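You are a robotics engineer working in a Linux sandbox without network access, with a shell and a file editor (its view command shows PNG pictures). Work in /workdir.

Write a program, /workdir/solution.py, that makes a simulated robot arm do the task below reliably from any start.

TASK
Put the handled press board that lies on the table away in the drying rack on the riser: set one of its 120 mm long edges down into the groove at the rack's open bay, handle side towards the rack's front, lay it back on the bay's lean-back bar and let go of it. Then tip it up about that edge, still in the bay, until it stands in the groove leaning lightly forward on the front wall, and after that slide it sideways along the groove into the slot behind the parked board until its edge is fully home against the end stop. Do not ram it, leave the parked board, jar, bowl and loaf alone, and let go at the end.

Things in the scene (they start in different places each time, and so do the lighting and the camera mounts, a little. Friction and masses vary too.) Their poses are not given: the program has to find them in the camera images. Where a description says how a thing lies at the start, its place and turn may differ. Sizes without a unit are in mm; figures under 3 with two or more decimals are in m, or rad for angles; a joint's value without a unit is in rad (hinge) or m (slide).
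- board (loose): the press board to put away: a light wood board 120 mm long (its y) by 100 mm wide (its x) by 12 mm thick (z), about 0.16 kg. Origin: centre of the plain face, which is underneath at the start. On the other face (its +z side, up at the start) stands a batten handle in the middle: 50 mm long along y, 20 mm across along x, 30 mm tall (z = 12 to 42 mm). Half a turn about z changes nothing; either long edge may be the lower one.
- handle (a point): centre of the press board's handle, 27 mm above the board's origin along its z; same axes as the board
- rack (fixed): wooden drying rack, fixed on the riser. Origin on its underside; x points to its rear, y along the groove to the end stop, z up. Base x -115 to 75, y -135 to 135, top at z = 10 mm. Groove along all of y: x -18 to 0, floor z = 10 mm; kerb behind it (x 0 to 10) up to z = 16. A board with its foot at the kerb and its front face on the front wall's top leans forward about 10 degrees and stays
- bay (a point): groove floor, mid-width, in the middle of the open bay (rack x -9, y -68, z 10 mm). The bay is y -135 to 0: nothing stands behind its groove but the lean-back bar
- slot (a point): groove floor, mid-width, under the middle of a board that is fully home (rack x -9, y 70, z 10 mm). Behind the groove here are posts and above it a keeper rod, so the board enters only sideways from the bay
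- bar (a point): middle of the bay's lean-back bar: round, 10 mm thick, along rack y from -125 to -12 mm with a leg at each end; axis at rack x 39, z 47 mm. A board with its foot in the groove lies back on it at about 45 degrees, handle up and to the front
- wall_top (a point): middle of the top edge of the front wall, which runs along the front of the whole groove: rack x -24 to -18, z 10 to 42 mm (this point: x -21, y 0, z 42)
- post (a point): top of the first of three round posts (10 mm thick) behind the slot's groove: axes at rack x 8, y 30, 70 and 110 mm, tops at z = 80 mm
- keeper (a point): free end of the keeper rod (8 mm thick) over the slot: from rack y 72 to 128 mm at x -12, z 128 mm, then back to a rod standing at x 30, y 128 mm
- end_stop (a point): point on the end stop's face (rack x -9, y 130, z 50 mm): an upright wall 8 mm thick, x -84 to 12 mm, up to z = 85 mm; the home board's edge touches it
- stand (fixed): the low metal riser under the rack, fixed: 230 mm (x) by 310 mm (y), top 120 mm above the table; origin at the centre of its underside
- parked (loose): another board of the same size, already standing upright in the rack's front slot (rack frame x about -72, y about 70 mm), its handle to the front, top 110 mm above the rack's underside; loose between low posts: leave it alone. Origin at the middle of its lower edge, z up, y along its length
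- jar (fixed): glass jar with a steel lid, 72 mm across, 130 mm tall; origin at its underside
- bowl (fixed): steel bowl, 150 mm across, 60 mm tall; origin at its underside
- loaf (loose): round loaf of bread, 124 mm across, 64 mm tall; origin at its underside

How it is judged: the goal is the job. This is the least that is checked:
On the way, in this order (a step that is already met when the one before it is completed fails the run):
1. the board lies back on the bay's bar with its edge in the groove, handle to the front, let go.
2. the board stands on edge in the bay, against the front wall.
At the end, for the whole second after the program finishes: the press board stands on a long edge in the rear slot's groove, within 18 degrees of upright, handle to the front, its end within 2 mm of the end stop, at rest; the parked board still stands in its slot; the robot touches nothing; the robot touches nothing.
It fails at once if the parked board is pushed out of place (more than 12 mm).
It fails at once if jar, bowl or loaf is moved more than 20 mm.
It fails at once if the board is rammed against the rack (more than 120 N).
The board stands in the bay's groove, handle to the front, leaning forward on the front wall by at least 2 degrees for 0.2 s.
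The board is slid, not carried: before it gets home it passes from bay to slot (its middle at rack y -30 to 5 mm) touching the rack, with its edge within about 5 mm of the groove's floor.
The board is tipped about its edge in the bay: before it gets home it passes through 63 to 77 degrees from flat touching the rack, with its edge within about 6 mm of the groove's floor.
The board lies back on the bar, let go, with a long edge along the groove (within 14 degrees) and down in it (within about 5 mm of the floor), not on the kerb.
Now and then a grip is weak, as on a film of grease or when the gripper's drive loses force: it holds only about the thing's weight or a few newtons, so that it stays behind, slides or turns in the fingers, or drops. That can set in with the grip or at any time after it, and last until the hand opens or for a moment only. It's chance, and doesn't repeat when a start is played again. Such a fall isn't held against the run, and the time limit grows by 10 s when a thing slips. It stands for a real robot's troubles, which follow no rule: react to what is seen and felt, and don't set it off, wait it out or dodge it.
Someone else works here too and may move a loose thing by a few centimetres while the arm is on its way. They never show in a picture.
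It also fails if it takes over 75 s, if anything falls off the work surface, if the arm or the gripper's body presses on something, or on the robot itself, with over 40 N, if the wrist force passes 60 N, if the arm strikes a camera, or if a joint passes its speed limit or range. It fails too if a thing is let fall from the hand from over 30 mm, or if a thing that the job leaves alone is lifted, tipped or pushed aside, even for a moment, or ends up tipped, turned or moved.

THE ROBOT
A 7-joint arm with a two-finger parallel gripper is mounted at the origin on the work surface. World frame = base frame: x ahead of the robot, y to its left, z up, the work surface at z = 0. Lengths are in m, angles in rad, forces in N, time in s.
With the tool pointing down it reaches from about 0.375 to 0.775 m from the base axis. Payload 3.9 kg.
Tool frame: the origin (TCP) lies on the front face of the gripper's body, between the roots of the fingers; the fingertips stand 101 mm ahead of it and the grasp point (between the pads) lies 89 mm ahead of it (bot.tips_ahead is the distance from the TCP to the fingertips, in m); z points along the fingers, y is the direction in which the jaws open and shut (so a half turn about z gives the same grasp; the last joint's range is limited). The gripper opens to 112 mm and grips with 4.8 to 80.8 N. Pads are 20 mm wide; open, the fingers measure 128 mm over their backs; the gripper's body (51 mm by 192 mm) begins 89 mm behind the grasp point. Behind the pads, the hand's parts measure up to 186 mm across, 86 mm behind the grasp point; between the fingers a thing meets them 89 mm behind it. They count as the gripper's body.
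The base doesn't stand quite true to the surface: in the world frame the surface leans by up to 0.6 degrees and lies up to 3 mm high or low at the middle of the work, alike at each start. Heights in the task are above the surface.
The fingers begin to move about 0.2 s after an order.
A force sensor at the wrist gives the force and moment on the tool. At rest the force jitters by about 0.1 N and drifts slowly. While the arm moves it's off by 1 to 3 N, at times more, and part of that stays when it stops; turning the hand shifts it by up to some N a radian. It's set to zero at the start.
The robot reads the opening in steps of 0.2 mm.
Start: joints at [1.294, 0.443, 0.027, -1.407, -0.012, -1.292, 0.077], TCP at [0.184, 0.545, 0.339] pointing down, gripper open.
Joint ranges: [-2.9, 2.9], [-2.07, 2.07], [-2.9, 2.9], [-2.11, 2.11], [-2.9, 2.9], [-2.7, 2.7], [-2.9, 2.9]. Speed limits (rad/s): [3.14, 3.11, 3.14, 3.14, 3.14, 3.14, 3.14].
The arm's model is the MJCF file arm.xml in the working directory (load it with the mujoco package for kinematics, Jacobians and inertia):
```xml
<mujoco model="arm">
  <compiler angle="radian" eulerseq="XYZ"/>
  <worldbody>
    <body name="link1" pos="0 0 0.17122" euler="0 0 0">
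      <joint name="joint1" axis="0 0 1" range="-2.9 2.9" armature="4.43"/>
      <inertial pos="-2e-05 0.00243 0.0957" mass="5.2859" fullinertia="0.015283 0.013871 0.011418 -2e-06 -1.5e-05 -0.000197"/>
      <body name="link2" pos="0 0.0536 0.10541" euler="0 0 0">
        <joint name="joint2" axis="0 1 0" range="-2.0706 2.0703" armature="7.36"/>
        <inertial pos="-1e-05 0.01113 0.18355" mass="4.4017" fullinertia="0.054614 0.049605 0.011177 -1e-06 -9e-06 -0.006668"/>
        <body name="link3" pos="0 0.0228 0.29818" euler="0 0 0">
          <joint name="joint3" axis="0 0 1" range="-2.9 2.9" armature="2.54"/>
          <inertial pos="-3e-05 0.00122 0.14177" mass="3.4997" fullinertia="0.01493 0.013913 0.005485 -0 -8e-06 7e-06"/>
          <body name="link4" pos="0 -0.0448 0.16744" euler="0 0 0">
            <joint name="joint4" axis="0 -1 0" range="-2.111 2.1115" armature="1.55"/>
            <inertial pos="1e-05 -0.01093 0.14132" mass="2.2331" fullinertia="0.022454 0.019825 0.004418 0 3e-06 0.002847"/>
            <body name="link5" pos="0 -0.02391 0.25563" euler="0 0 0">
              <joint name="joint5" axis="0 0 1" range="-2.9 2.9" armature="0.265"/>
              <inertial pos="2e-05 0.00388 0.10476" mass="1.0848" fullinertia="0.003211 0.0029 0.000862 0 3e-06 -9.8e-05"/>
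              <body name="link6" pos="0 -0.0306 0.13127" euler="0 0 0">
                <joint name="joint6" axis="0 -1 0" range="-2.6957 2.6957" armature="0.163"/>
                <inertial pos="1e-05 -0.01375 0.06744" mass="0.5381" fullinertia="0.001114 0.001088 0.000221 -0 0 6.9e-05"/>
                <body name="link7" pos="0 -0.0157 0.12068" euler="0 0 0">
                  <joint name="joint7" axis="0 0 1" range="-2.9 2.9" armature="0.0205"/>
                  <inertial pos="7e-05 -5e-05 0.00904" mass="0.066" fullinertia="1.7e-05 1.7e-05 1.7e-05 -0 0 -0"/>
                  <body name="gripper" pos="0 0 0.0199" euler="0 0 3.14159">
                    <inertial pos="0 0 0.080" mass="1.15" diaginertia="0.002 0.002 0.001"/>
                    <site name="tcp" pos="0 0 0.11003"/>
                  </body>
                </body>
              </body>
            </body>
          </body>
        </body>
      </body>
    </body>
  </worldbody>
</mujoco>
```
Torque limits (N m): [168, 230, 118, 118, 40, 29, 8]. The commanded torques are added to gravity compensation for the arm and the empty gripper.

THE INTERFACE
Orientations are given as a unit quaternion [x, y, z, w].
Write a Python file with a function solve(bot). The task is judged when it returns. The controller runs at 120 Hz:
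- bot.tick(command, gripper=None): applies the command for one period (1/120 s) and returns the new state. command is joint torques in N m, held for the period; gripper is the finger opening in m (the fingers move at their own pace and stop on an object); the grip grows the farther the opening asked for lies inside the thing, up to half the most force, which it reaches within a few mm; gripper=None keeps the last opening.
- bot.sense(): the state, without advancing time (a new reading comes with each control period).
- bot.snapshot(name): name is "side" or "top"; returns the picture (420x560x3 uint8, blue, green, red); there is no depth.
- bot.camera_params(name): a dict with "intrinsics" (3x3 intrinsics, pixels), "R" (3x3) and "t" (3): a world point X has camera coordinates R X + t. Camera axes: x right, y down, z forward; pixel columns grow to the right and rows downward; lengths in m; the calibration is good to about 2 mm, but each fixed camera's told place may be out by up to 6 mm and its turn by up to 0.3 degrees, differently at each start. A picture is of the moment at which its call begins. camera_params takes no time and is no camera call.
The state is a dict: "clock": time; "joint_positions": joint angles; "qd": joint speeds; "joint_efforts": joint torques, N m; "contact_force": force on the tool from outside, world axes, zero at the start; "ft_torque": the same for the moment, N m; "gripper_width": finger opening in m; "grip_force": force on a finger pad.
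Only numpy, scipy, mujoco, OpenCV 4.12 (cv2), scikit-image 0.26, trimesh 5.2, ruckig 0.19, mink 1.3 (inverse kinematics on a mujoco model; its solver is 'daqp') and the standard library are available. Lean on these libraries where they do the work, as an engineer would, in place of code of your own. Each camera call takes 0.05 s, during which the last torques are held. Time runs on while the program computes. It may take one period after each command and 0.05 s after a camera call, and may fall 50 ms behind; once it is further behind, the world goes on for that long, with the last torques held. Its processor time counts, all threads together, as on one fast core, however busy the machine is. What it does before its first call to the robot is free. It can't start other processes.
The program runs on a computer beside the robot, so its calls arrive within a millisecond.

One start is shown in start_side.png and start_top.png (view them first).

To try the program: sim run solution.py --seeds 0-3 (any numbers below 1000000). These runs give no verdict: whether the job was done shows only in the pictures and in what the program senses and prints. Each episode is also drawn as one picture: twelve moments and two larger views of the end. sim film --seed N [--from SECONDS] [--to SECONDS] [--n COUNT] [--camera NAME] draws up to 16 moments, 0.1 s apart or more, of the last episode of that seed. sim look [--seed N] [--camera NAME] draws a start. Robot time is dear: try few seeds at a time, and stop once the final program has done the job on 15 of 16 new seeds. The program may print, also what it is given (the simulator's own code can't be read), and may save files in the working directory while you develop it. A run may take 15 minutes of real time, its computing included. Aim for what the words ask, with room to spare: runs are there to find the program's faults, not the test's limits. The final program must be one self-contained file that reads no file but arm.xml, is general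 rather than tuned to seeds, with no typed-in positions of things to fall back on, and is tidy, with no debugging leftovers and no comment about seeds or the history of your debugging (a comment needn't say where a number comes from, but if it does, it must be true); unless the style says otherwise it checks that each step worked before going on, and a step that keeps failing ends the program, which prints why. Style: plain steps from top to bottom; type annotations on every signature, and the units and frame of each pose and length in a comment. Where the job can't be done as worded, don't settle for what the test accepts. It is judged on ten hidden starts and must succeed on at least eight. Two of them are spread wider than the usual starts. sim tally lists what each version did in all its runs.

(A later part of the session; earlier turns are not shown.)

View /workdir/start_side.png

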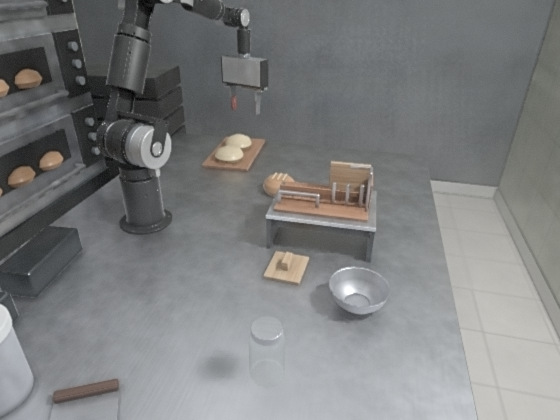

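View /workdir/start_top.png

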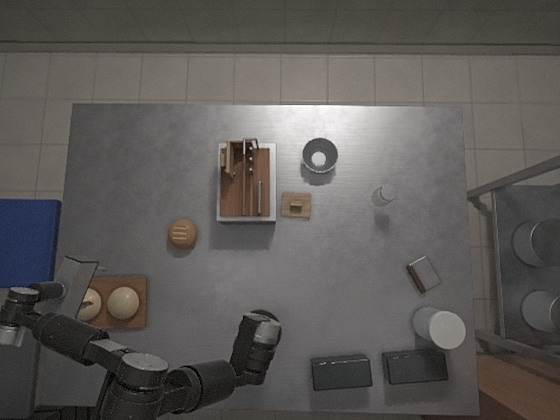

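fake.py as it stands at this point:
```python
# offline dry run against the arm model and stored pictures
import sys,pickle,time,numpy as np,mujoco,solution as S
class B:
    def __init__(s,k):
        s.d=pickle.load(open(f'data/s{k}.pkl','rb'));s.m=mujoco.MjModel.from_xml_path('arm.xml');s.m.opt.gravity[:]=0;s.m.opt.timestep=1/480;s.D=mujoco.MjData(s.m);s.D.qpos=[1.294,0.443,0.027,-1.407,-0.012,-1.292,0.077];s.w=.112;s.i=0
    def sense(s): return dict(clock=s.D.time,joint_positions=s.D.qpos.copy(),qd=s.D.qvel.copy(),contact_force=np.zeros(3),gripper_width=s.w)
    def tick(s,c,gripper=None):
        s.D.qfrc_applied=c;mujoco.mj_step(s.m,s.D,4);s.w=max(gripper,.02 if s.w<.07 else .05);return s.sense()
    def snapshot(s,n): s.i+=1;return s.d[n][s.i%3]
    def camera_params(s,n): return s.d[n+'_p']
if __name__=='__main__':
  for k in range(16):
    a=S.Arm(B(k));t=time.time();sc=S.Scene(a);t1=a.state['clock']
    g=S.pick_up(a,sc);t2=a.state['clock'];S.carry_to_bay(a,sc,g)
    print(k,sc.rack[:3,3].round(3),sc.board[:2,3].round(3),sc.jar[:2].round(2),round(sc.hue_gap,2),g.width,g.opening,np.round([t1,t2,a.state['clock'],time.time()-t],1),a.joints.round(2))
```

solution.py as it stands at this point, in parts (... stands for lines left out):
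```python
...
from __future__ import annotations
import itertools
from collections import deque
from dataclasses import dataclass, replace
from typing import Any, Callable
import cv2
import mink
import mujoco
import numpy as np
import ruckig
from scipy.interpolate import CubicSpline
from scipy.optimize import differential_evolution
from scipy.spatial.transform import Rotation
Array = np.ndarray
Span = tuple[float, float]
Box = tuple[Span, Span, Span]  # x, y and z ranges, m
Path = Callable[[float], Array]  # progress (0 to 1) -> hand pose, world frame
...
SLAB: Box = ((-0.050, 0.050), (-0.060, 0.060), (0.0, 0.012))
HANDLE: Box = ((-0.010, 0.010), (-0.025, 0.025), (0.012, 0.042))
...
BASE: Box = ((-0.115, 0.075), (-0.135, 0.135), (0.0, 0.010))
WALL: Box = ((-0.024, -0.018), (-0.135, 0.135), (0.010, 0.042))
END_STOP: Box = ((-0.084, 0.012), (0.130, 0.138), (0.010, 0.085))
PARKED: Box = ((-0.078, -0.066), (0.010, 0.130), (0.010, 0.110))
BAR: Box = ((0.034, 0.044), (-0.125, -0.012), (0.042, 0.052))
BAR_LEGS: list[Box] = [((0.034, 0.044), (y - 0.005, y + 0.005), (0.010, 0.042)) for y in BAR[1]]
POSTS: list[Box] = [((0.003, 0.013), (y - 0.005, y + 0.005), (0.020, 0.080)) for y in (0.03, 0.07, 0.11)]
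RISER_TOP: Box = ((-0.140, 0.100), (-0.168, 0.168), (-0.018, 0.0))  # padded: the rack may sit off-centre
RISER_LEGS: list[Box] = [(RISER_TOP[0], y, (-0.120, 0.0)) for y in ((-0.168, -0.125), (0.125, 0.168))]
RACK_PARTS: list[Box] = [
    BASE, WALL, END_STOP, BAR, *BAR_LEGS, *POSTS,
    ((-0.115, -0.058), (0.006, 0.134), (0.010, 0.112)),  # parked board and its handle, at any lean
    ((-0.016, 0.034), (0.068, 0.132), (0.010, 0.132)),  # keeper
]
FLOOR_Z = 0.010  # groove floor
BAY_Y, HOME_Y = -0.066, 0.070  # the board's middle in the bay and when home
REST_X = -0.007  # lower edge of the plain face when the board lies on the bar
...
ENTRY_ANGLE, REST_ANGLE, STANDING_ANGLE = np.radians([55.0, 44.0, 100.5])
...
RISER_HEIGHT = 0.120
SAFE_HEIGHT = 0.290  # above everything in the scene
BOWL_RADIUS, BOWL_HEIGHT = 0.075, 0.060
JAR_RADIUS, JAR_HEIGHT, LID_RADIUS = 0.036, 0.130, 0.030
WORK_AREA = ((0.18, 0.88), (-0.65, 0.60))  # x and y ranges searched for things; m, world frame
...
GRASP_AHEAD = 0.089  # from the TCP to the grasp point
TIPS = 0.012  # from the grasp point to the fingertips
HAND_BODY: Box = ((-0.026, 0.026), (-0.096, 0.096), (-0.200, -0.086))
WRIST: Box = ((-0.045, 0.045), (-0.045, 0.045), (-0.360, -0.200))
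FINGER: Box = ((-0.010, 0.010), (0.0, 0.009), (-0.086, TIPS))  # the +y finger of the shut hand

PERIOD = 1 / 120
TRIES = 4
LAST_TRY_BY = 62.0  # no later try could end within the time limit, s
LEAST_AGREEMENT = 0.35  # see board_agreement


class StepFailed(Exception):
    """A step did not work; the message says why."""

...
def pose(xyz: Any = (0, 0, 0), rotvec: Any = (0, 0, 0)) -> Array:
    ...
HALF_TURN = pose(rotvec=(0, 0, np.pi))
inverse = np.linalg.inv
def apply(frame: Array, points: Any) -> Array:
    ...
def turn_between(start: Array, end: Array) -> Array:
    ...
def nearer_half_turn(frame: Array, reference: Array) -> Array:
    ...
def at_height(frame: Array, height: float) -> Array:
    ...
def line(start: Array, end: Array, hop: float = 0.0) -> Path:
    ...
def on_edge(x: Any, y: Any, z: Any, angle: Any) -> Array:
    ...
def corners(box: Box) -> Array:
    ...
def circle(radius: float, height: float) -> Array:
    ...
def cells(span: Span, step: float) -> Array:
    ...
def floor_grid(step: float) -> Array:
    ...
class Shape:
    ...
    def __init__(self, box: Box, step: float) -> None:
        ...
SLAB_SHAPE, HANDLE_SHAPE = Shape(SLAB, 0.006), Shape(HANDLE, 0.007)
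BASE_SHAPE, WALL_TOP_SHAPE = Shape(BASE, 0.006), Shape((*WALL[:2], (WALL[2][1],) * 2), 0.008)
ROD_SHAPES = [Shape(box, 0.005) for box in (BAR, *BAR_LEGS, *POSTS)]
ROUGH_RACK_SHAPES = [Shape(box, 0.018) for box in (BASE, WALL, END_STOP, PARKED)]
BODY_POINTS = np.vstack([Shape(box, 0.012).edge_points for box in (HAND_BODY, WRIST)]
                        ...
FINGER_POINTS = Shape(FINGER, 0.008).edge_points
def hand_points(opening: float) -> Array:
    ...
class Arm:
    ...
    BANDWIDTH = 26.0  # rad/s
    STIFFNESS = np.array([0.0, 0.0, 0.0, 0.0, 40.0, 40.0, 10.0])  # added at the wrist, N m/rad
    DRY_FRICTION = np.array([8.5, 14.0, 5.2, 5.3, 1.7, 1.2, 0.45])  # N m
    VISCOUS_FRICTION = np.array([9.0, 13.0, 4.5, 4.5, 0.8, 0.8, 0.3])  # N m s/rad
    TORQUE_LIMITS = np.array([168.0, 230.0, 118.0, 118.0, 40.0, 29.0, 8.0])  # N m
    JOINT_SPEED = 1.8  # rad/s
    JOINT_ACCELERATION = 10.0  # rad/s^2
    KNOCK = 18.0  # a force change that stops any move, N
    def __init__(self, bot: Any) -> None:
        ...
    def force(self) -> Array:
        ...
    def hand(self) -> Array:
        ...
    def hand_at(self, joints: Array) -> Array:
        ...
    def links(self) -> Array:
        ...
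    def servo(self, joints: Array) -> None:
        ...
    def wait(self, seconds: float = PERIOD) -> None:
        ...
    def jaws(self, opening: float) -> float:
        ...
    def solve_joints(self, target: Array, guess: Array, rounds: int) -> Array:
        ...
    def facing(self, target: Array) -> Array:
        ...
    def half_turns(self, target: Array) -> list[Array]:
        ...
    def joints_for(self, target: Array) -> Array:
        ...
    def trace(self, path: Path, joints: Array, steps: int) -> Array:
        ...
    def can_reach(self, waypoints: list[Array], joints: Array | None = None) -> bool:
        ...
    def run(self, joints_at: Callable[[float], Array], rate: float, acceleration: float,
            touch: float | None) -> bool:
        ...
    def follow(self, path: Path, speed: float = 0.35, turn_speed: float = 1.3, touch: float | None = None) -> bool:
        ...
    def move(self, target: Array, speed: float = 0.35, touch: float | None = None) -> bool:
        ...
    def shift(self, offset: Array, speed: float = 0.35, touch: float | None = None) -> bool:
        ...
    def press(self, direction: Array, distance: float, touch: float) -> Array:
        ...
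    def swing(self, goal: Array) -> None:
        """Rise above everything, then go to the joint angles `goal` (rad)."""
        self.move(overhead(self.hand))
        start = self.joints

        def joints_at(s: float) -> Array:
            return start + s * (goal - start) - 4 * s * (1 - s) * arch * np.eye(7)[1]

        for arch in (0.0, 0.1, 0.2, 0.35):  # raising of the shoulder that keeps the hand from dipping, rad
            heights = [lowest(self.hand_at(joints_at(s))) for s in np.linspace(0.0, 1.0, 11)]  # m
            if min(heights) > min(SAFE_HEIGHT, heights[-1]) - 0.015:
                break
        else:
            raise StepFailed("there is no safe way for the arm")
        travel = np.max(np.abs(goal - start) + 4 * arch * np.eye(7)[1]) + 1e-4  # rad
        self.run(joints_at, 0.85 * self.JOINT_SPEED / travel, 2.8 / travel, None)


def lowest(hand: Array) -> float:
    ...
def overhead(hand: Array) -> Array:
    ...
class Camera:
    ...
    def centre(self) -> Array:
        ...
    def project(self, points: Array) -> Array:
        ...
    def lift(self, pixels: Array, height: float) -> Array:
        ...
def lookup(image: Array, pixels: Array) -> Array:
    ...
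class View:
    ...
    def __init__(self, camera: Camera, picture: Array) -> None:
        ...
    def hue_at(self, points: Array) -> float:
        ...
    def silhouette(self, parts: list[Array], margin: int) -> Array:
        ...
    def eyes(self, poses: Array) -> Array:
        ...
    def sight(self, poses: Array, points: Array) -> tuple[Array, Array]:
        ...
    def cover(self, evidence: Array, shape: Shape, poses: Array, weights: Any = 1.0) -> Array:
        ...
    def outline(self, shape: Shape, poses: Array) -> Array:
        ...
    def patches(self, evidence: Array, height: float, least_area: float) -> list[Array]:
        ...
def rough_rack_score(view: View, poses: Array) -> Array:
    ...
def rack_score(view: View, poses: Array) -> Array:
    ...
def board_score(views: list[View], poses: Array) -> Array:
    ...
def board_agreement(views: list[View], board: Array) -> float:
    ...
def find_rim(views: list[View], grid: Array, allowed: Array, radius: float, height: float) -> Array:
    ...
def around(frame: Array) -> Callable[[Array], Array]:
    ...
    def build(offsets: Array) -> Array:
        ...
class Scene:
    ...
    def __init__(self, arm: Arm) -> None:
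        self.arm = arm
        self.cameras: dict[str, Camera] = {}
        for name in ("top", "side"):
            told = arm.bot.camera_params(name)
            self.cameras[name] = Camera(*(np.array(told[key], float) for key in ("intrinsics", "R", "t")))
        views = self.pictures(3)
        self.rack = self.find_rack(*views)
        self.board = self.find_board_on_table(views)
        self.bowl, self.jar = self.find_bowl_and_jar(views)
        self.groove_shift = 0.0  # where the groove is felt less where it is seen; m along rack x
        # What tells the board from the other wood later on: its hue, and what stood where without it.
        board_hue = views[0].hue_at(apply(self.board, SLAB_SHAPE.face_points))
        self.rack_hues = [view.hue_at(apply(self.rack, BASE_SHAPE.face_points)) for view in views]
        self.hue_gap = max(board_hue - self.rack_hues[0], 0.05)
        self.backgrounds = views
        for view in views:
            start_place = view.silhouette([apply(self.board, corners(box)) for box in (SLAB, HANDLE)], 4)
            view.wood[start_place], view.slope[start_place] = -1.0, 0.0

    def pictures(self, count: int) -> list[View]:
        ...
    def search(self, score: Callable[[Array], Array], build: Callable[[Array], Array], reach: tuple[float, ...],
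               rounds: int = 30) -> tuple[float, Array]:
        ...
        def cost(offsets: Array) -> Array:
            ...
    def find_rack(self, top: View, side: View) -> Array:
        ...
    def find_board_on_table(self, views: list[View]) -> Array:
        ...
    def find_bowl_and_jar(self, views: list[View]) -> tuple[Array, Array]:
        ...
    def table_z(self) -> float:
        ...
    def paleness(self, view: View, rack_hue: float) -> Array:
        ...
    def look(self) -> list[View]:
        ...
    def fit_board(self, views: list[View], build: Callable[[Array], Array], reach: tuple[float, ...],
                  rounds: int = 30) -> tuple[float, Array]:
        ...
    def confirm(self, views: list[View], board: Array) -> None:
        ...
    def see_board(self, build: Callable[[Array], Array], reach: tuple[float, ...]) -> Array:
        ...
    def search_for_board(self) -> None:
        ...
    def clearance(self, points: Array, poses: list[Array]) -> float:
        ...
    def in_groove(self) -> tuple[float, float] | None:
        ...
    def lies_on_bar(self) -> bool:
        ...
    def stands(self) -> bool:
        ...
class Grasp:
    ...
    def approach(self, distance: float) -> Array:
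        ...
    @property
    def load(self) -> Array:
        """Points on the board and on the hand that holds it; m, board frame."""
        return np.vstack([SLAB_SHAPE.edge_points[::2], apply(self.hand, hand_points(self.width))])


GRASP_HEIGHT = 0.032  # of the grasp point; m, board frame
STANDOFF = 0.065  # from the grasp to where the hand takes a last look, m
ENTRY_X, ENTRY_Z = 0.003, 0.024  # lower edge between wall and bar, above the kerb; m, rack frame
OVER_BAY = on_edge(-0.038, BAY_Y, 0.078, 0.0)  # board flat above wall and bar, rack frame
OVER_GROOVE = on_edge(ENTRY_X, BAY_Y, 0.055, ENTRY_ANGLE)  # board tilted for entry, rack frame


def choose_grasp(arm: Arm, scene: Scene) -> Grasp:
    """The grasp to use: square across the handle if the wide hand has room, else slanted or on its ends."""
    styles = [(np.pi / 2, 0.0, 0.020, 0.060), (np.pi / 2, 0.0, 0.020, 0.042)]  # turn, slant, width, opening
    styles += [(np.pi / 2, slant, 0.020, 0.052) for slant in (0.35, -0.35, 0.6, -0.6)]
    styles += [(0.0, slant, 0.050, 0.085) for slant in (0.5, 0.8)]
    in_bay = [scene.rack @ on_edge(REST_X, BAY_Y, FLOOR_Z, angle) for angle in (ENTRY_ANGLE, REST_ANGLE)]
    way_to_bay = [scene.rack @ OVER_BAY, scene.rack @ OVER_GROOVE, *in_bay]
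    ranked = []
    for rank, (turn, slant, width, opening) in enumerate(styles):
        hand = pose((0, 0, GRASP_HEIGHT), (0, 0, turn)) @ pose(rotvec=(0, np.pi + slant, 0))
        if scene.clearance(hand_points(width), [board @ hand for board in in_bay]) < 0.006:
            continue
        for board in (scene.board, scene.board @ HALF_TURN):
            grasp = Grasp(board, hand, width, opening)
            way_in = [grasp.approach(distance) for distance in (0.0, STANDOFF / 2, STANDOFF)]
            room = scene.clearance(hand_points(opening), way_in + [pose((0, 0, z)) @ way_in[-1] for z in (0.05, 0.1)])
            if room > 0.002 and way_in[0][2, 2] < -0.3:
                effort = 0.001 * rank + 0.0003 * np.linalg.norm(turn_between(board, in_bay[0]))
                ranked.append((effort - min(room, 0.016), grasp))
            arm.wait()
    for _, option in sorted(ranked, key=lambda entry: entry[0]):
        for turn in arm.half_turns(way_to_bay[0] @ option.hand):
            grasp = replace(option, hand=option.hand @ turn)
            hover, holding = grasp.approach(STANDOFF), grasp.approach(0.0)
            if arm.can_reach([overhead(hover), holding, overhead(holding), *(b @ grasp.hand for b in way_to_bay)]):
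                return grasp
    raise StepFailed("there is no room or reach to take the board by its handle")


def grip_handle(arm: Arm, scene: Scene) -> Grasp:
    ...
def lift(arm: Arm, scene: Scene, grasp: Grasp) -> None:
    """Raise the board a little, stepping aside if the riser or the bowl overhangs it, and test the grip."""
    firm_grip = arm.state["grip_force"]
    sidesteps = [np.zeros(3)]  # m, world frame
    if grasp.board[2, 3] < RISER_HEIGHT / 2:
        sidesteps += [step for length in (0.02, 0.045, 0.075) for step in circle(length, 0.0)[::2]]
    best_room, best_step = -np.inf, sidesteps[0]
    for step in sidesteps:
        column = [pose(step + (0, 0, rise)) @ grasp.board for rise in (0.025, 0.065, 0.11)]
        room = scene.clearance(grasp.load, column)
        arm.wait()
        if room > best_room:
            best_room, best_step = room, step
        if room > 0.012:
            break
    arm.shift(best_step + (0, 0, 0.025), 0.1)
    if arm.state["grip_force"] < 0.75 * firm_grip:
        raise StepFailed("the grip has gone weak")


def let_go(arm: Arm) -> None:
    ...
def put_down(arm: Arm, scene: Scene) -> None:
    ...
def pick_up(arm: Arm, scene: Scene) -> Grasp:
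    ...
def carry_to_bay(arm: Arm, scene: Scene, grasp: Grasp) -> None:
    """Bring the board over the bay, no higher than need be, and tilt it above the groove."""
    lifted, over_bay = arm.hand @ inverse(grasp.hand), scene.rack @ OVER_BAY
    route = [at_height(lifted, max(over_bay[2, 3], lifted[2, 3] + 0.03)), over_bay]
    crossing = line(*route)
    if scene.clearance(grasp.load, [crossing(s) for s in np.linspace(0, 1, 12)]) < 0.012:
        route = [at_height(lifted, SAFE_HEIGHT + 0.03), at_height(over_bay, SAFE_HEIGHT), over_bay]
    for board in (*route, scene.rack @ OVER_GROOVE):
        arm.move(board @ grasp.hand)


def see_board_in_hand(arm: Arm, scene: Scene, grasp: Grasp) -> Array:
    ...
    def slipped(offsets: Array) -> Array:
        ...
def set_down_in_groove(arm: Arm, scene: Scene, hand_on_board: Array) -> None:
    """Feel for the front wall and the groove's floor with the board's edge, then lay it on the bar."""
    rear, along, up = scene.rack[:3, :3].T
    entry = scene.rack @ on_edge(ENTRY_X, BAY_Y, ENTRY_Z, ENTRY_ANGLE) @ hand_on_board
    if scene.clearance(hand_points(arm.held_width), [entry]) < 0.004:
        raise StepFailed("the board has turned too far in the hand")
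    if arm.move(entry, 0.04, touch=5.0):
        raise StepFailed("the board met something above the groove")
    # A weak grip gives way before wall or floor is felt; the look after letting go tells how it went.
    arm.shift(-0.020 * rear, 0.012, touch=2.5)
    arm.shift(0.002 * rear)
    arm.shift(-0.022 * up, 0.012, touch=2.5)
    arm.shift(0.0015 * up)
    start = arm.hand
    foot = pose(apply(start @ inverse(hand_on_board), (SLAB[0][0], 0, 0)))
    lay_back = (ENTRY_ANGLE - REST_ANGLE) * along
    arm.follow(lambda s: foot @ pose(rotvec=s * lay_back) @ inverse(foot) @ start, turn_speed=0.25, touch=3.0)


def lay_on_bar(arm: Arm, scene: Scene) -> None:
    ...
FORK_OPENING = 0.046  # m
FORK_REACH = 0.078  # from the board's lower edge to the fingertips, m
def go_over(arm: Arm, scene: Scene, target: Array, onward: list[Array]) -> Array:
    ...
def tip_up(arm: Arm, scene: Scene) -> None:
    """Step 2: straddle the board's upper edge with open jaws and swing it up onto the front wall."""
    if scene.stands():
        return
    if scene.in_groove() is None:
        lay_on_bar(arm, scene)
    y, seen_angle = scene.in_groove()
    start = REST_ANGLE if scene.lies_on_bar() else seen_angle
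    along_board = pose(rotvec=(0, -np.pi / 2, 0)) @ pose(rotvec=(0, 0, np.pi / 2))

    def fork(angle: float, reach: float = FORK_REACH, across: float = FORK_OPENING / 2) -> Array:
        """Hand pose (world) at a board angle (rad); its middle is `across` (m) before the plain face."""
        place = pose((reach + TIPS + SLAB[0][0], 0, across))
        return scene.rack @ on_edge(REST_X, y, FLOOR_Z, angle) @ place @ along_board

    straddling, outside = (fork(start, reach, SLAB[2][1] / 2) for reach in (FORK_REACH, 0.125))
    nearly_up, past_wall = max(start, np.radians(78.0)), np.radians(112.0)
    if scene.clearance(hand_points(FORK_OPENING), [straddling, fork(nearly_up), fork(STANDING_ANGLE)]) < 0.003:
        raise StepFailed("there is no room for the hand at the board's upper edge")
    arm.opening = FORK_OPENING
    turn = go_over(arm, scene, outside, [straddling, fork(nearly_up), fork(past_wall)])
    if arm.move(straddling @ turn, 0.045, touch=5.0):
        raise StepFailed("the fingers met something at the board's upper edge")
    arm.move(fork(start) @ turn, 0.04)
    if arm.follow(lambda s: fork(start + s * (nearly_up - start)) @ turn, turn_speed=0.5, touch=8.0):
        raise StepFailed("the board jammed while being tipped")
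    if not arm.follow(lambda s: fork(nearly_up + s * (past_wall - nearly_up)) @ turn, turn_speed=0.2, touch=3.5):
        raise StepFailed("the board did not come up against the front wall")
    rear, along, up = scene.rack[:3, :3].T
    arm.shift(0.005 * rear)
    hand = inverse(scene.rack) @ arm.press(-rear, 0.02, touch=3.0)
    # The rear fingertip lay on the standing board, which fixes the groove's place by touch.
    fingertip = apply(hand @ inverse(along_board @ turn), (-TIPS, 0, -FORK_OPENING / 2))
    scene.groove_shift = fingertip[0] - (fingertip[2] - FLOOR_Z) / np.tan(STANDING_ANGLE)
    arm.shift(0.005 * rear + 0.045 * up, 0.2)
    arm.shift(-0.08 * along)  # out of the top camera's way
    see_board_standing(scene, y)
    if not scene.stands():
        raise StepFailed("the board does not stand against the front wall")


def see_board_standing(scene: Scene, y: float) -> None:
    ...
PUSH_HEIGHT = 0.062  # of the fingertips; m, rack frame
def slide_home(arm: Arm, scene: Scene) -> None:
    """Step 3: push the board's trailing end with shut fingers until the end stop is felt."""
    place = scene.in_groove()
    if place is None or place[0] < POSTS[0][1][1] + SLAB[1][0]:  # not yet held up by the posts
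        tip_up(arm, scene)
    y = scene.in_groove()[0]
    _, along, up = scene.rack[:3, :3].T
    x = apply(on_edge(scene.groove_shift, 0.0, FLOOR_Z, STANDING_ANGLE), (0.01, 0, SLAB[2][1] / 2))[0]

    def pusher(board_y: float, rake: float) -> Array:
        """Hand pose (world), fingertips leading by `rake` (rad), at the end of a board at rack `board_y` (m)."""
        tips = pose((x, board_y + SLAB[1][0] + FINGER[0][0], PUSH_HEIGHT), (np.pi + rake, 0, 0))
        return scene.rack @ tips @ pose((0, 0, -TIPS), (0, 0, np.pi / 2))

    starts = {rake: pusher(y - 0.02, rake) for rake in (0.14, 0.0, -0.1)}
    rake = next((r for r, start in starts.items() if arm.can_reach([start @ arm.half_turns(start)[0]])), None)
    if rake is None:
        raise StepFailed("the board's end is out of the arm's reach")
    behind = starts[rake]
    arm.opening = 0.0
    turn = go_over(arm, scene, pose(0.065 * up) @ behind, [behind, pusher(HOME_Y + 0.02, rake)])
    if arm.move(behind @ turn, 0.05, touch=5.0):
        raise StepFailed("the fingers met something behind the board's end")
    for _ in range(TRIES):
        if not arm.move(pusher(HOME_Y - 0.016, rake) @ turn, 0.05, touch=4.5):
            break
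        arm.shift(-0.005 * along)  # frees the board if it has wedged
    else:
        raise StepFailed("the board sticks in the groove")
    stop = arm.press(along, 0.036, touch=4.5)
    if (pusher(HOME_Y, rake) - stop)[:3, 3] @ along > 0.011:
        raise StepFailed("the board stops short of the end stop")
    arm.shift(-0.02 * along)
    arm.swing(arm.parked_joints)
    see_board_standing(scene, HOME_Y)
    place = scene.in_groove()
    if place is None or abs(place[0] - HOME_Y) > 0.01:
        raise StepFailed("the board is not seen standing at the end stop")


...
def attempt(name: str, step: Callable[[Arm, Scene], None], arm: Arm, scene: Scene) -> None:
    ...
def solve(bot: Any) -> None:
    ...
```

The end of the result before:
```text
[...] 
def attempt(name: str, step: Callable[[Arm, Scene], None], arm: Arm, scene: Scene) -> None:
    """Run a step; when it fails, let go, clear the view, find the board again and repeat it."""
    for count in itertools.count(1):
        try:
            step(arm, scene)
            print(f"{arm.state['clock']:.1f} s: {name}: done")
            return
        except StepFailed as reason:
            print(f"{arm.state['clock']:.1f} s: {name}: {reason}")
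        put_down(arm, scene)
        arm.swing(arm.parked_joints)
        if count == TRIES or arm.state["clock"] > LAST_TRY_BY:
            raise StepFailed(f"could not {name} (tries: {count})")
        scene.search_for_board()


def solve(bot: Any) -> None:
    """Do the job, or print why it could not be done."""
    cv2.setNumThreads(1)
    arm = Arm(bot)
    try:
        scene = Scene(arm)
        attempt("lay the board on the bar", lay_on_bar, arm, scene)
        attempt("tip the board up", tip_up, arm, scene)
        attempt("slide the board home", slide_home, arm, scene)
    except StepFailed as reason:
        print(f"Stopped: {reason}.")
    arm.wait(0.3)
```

```bash
cd /workdir; python3 - <<'E'
s=open('solution.py').read()
def rep(a,b):
    global s
    assert s.count(a)==1,(s.count(a),a)
    s=s.replace(a,b)
rep('''    firm_grip = arm.state["grip_force"]\n''','')
rep("0.75 * firm_grip","0.75 * FULL_GRIP")
rep("STANDOFF = 0.065","FULL_GRIP = 40.0  # pad force with the jaws ordered shut on the handle, N\nSTANDOFF = 0.065")
rep("# where the groove is felt less where it is seen; m along rack x","# the groove's felt place minus its seen place; m along rack x")
rep('''        start = self.joints

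        def joints_at(s: float) -> Array:
            return start + s * (goal - start) - 4 * s * (1 - s) * arch * np.eye(7)[1]

''','''        start, knots = self.joints, np.linspace(0.0, 1.0, 11)
''')
rep('''            heights = [lowest(self.hand_at(joints_at(s))) for s in np.linspace(0.0, 1.0, 11)]  # m
''','''            joints_at = CubicSpline([0.0, 0.5, 1.0], [start, (start + goal) / 2 - (0, arch, 0, 0, 0, 0, 0), goal])
            heights = [lowest(self.hand_at(joints)) for joints in joints_at(knots)]  # m
''')
rep("np.max(np.abs(goal - start) + 4 * arch * np.eye(7)[1]) + 1e-4","np.abs(joints_at(knots, 1)).max() + 1e-4")
rep("    if place is None or abs(place[0] - HOME_Y) > 0.01:","    if place is None or abs(place[0] - HOME_Y) > 0.01 or place[1] < np.radians(80.0):")
rep("    styles = [(np.pi / 2, 0.0, 0.020, 0.060), (np.pi / 2, 0.0, 0.020, 0.042)]  # turn, slant, width, opening\n","""    # Turn about the board's z and slant about the jaws' axis (rad); handle width and jaw opening (m).
    styles = [(np.pi / 2, 0.0, 0.020, opening) for opening in (0.060, 0.042)]
""")
rep("LAST_TRY_BY = 62.0  # no later try could end within the time limit, s","LAST_TRY_BY = 62.0  # a later try would hardly end within the time limit, s")
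rep("    rear, along, up = scene.rack[:3, :3].T\n    entry = scene.rack @ on_edge(ENTRY_X, BAY_Y, ENTRY_Z, ENTRY_ANGLE) @ hand_on_board\n","    rear, along, up = scene.rack[:3, :3].T  # world frame\n    entry = scene.rack @ on_edge(ENTRY_X, BAY_Y, ENTRY_Z, ENTRY_ANGLE) @ hand_on_board  # hand pose, world frame\n")
rep('''with the board's edge, then lay it on the bar."""''','''with the board's edge, then lay it on the bar.

    `hand_on_board` is the hand's pose in the board frame.
    """''')
rep("    y, seen_angle = scene.in_groove()\n","    y, seen_angle = scene.in_groove()  # m, rack frame; rad\n")
rep("pose(rotvec=(0, 0, np.pi / 2))\n\n    def fork","pose(rotvec=(0, 0, np.pi / 2))  # hand axes, board frame\n\n    def fork")
rep('''"""Hand pose (world) at a board angle (rad); its middle is `across` (m) before the plain face."""''','''"""Hand pose (world) at a board angle (rad): tips `reach` (m) up the board, middle `across` (m) over it."""''')
rep("    y = scene.in_groove()[0]\n    _, along, up = scene.rack[:3, :3].T\n","    _, along, up = scene.rack[:3, :3].T  # world frame\n    # The board's middle along the groove, and across it at about the fingertips' height; m, rack frame.\n    y = scene.in_groove()[0]\n")
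rep("    rear, along, up = scene.rack[:3, :3].T\n    arm.shift(0.005 * rear)\n    hand = inverse(scene.rack) @ arm.press(-rear, 0.02, touch=3.0)\n","    rear, along, up = scene.rack[:3, :3].T  # world frame\n    arm.shift(0.005 * rear)\n    hand = inverse(scene.rack) @ arm.press(-rear, 0.02, touch=3.0)  # rack frame\n")
rep("    in_bay = [","    # Board poses, world frame.\n    in_bay = [")
rep("scene.rack @ OVER_BAY\n    route","scene.rack @ OVER_BAY  # board poses, world frame\n    route")
rep("    starts = {rake: pusher(y - 0.02, rake) for rake in (0.14, 0.0, -0.1)}\n","    starts = {rake: pusher(y - 0.02, rake) for rake in (0.14, 0.0, -0.1)}  # the first in reach is used\n")
open('solution.py','w').write(s)
E
awk 'length>120{print FILENAME": "FNR}' solution.py; python3 -m pyflakes solution.py 2>&1 | head -3; wc -l solution.py
cat > t8.py <<'E'
import fake
from solution import *
for k in range(16):
    a=Arm(fake.B(k));log=[];o=Scene.search
    def s2(s,sc,b,r,rounds=30): x=o(s,sc,b,r,rounds);log.append((r,round(x[0])));return x
    Scene.search=s2;sc=Scene(a);Scene.search=o
    print(k,[x for r,x in log if r[0]==.05],[x for r,x in log if r[0]==.02],sc.board[:2,3].round(3),sc.jar[:2].round(2))
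E
OMP_NUM_THREADS=1 python3 t8.py; OMP_NUM_THREADS=1 python3 mc.py 7 30
```

```text
1114 solution.py
0 [3912, 4233] [667, 770] [ 0.461 -0.345] [ 0.51 -0.48]
1 [4171, 4575] [705, 849] [ 0.455 -0.276] [ 0.46 -0.46]
2 [3780, 4109] [665, 851] [ 0.558 -0.155] [ 0.6  -0.41]
3 [3765, 4094] [670, 856] [ 0.392 -0.179] [ 0.48 -0.43]
4 [4022, 4448] [653, 789] [ 0.445 -0.143] [ 0.48 -0.43]
5 [3743, 4045] [638, 850] [ 0.508 -0.292] [ 0.51 -0.44]
6 [4056, 4418] [698, 838] [ 0.389 -0.188] [ 0.46 -0.42]
7 [3933, 4392] [693, 886] [ 0.445 -0.28 ] [ 0.48 -0.41]
8 [3967, 4289] [651, 803] [ 0.352 -0.284] [ 0.51 -0.4 ]
9 [4010, 4312] [670, 846] [ 0.398 -0.156] [ 0.47 -0.41]
10 [3856, 4168] [655, 841] [ 0.408 -0.097] [ 0.49 -0.44]
11 [3767, 4121] [620, 828] [ 0.465 -0.288] [ 0.47 -0.49]
12 [4030, 4439] [691, 808] [ 0.474 -0.166] [ 0.51 -0.39]
13 [3648, 3924] [612, 773] [ 0.449 -0.164] [ 0.49 -0.49]
14 [3973, 4418] [680, 829] [ 0.387 -0.253] [ 0.51 -0.42]
15 [3877, 4259] [649, 825] [ 0.407 -0.207] [ 0.46 -0.48]
9 there is no room or reach to take the board by its handle rack [0.63 0.02] board [ 0.44 -0.12] [ 0.078 -0.226 -0.12 ] jar 0.406 c 0.467 at 0.0 v 0.0 acc 0.0 T 0 q3 0.03
19 there is no room or reach to take the board by its handle rack [0.51 0.07] board [ 0.4  -0.28] [ 0.357 -0.11  -0.12 ] jar 0.102 c 0.3395 at 0.0 v 0.0 acc 0.0 T 0 q3 0.03
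Counter({'ok': 28, 'there is no room or reach to take the board by its handle': 2})
```

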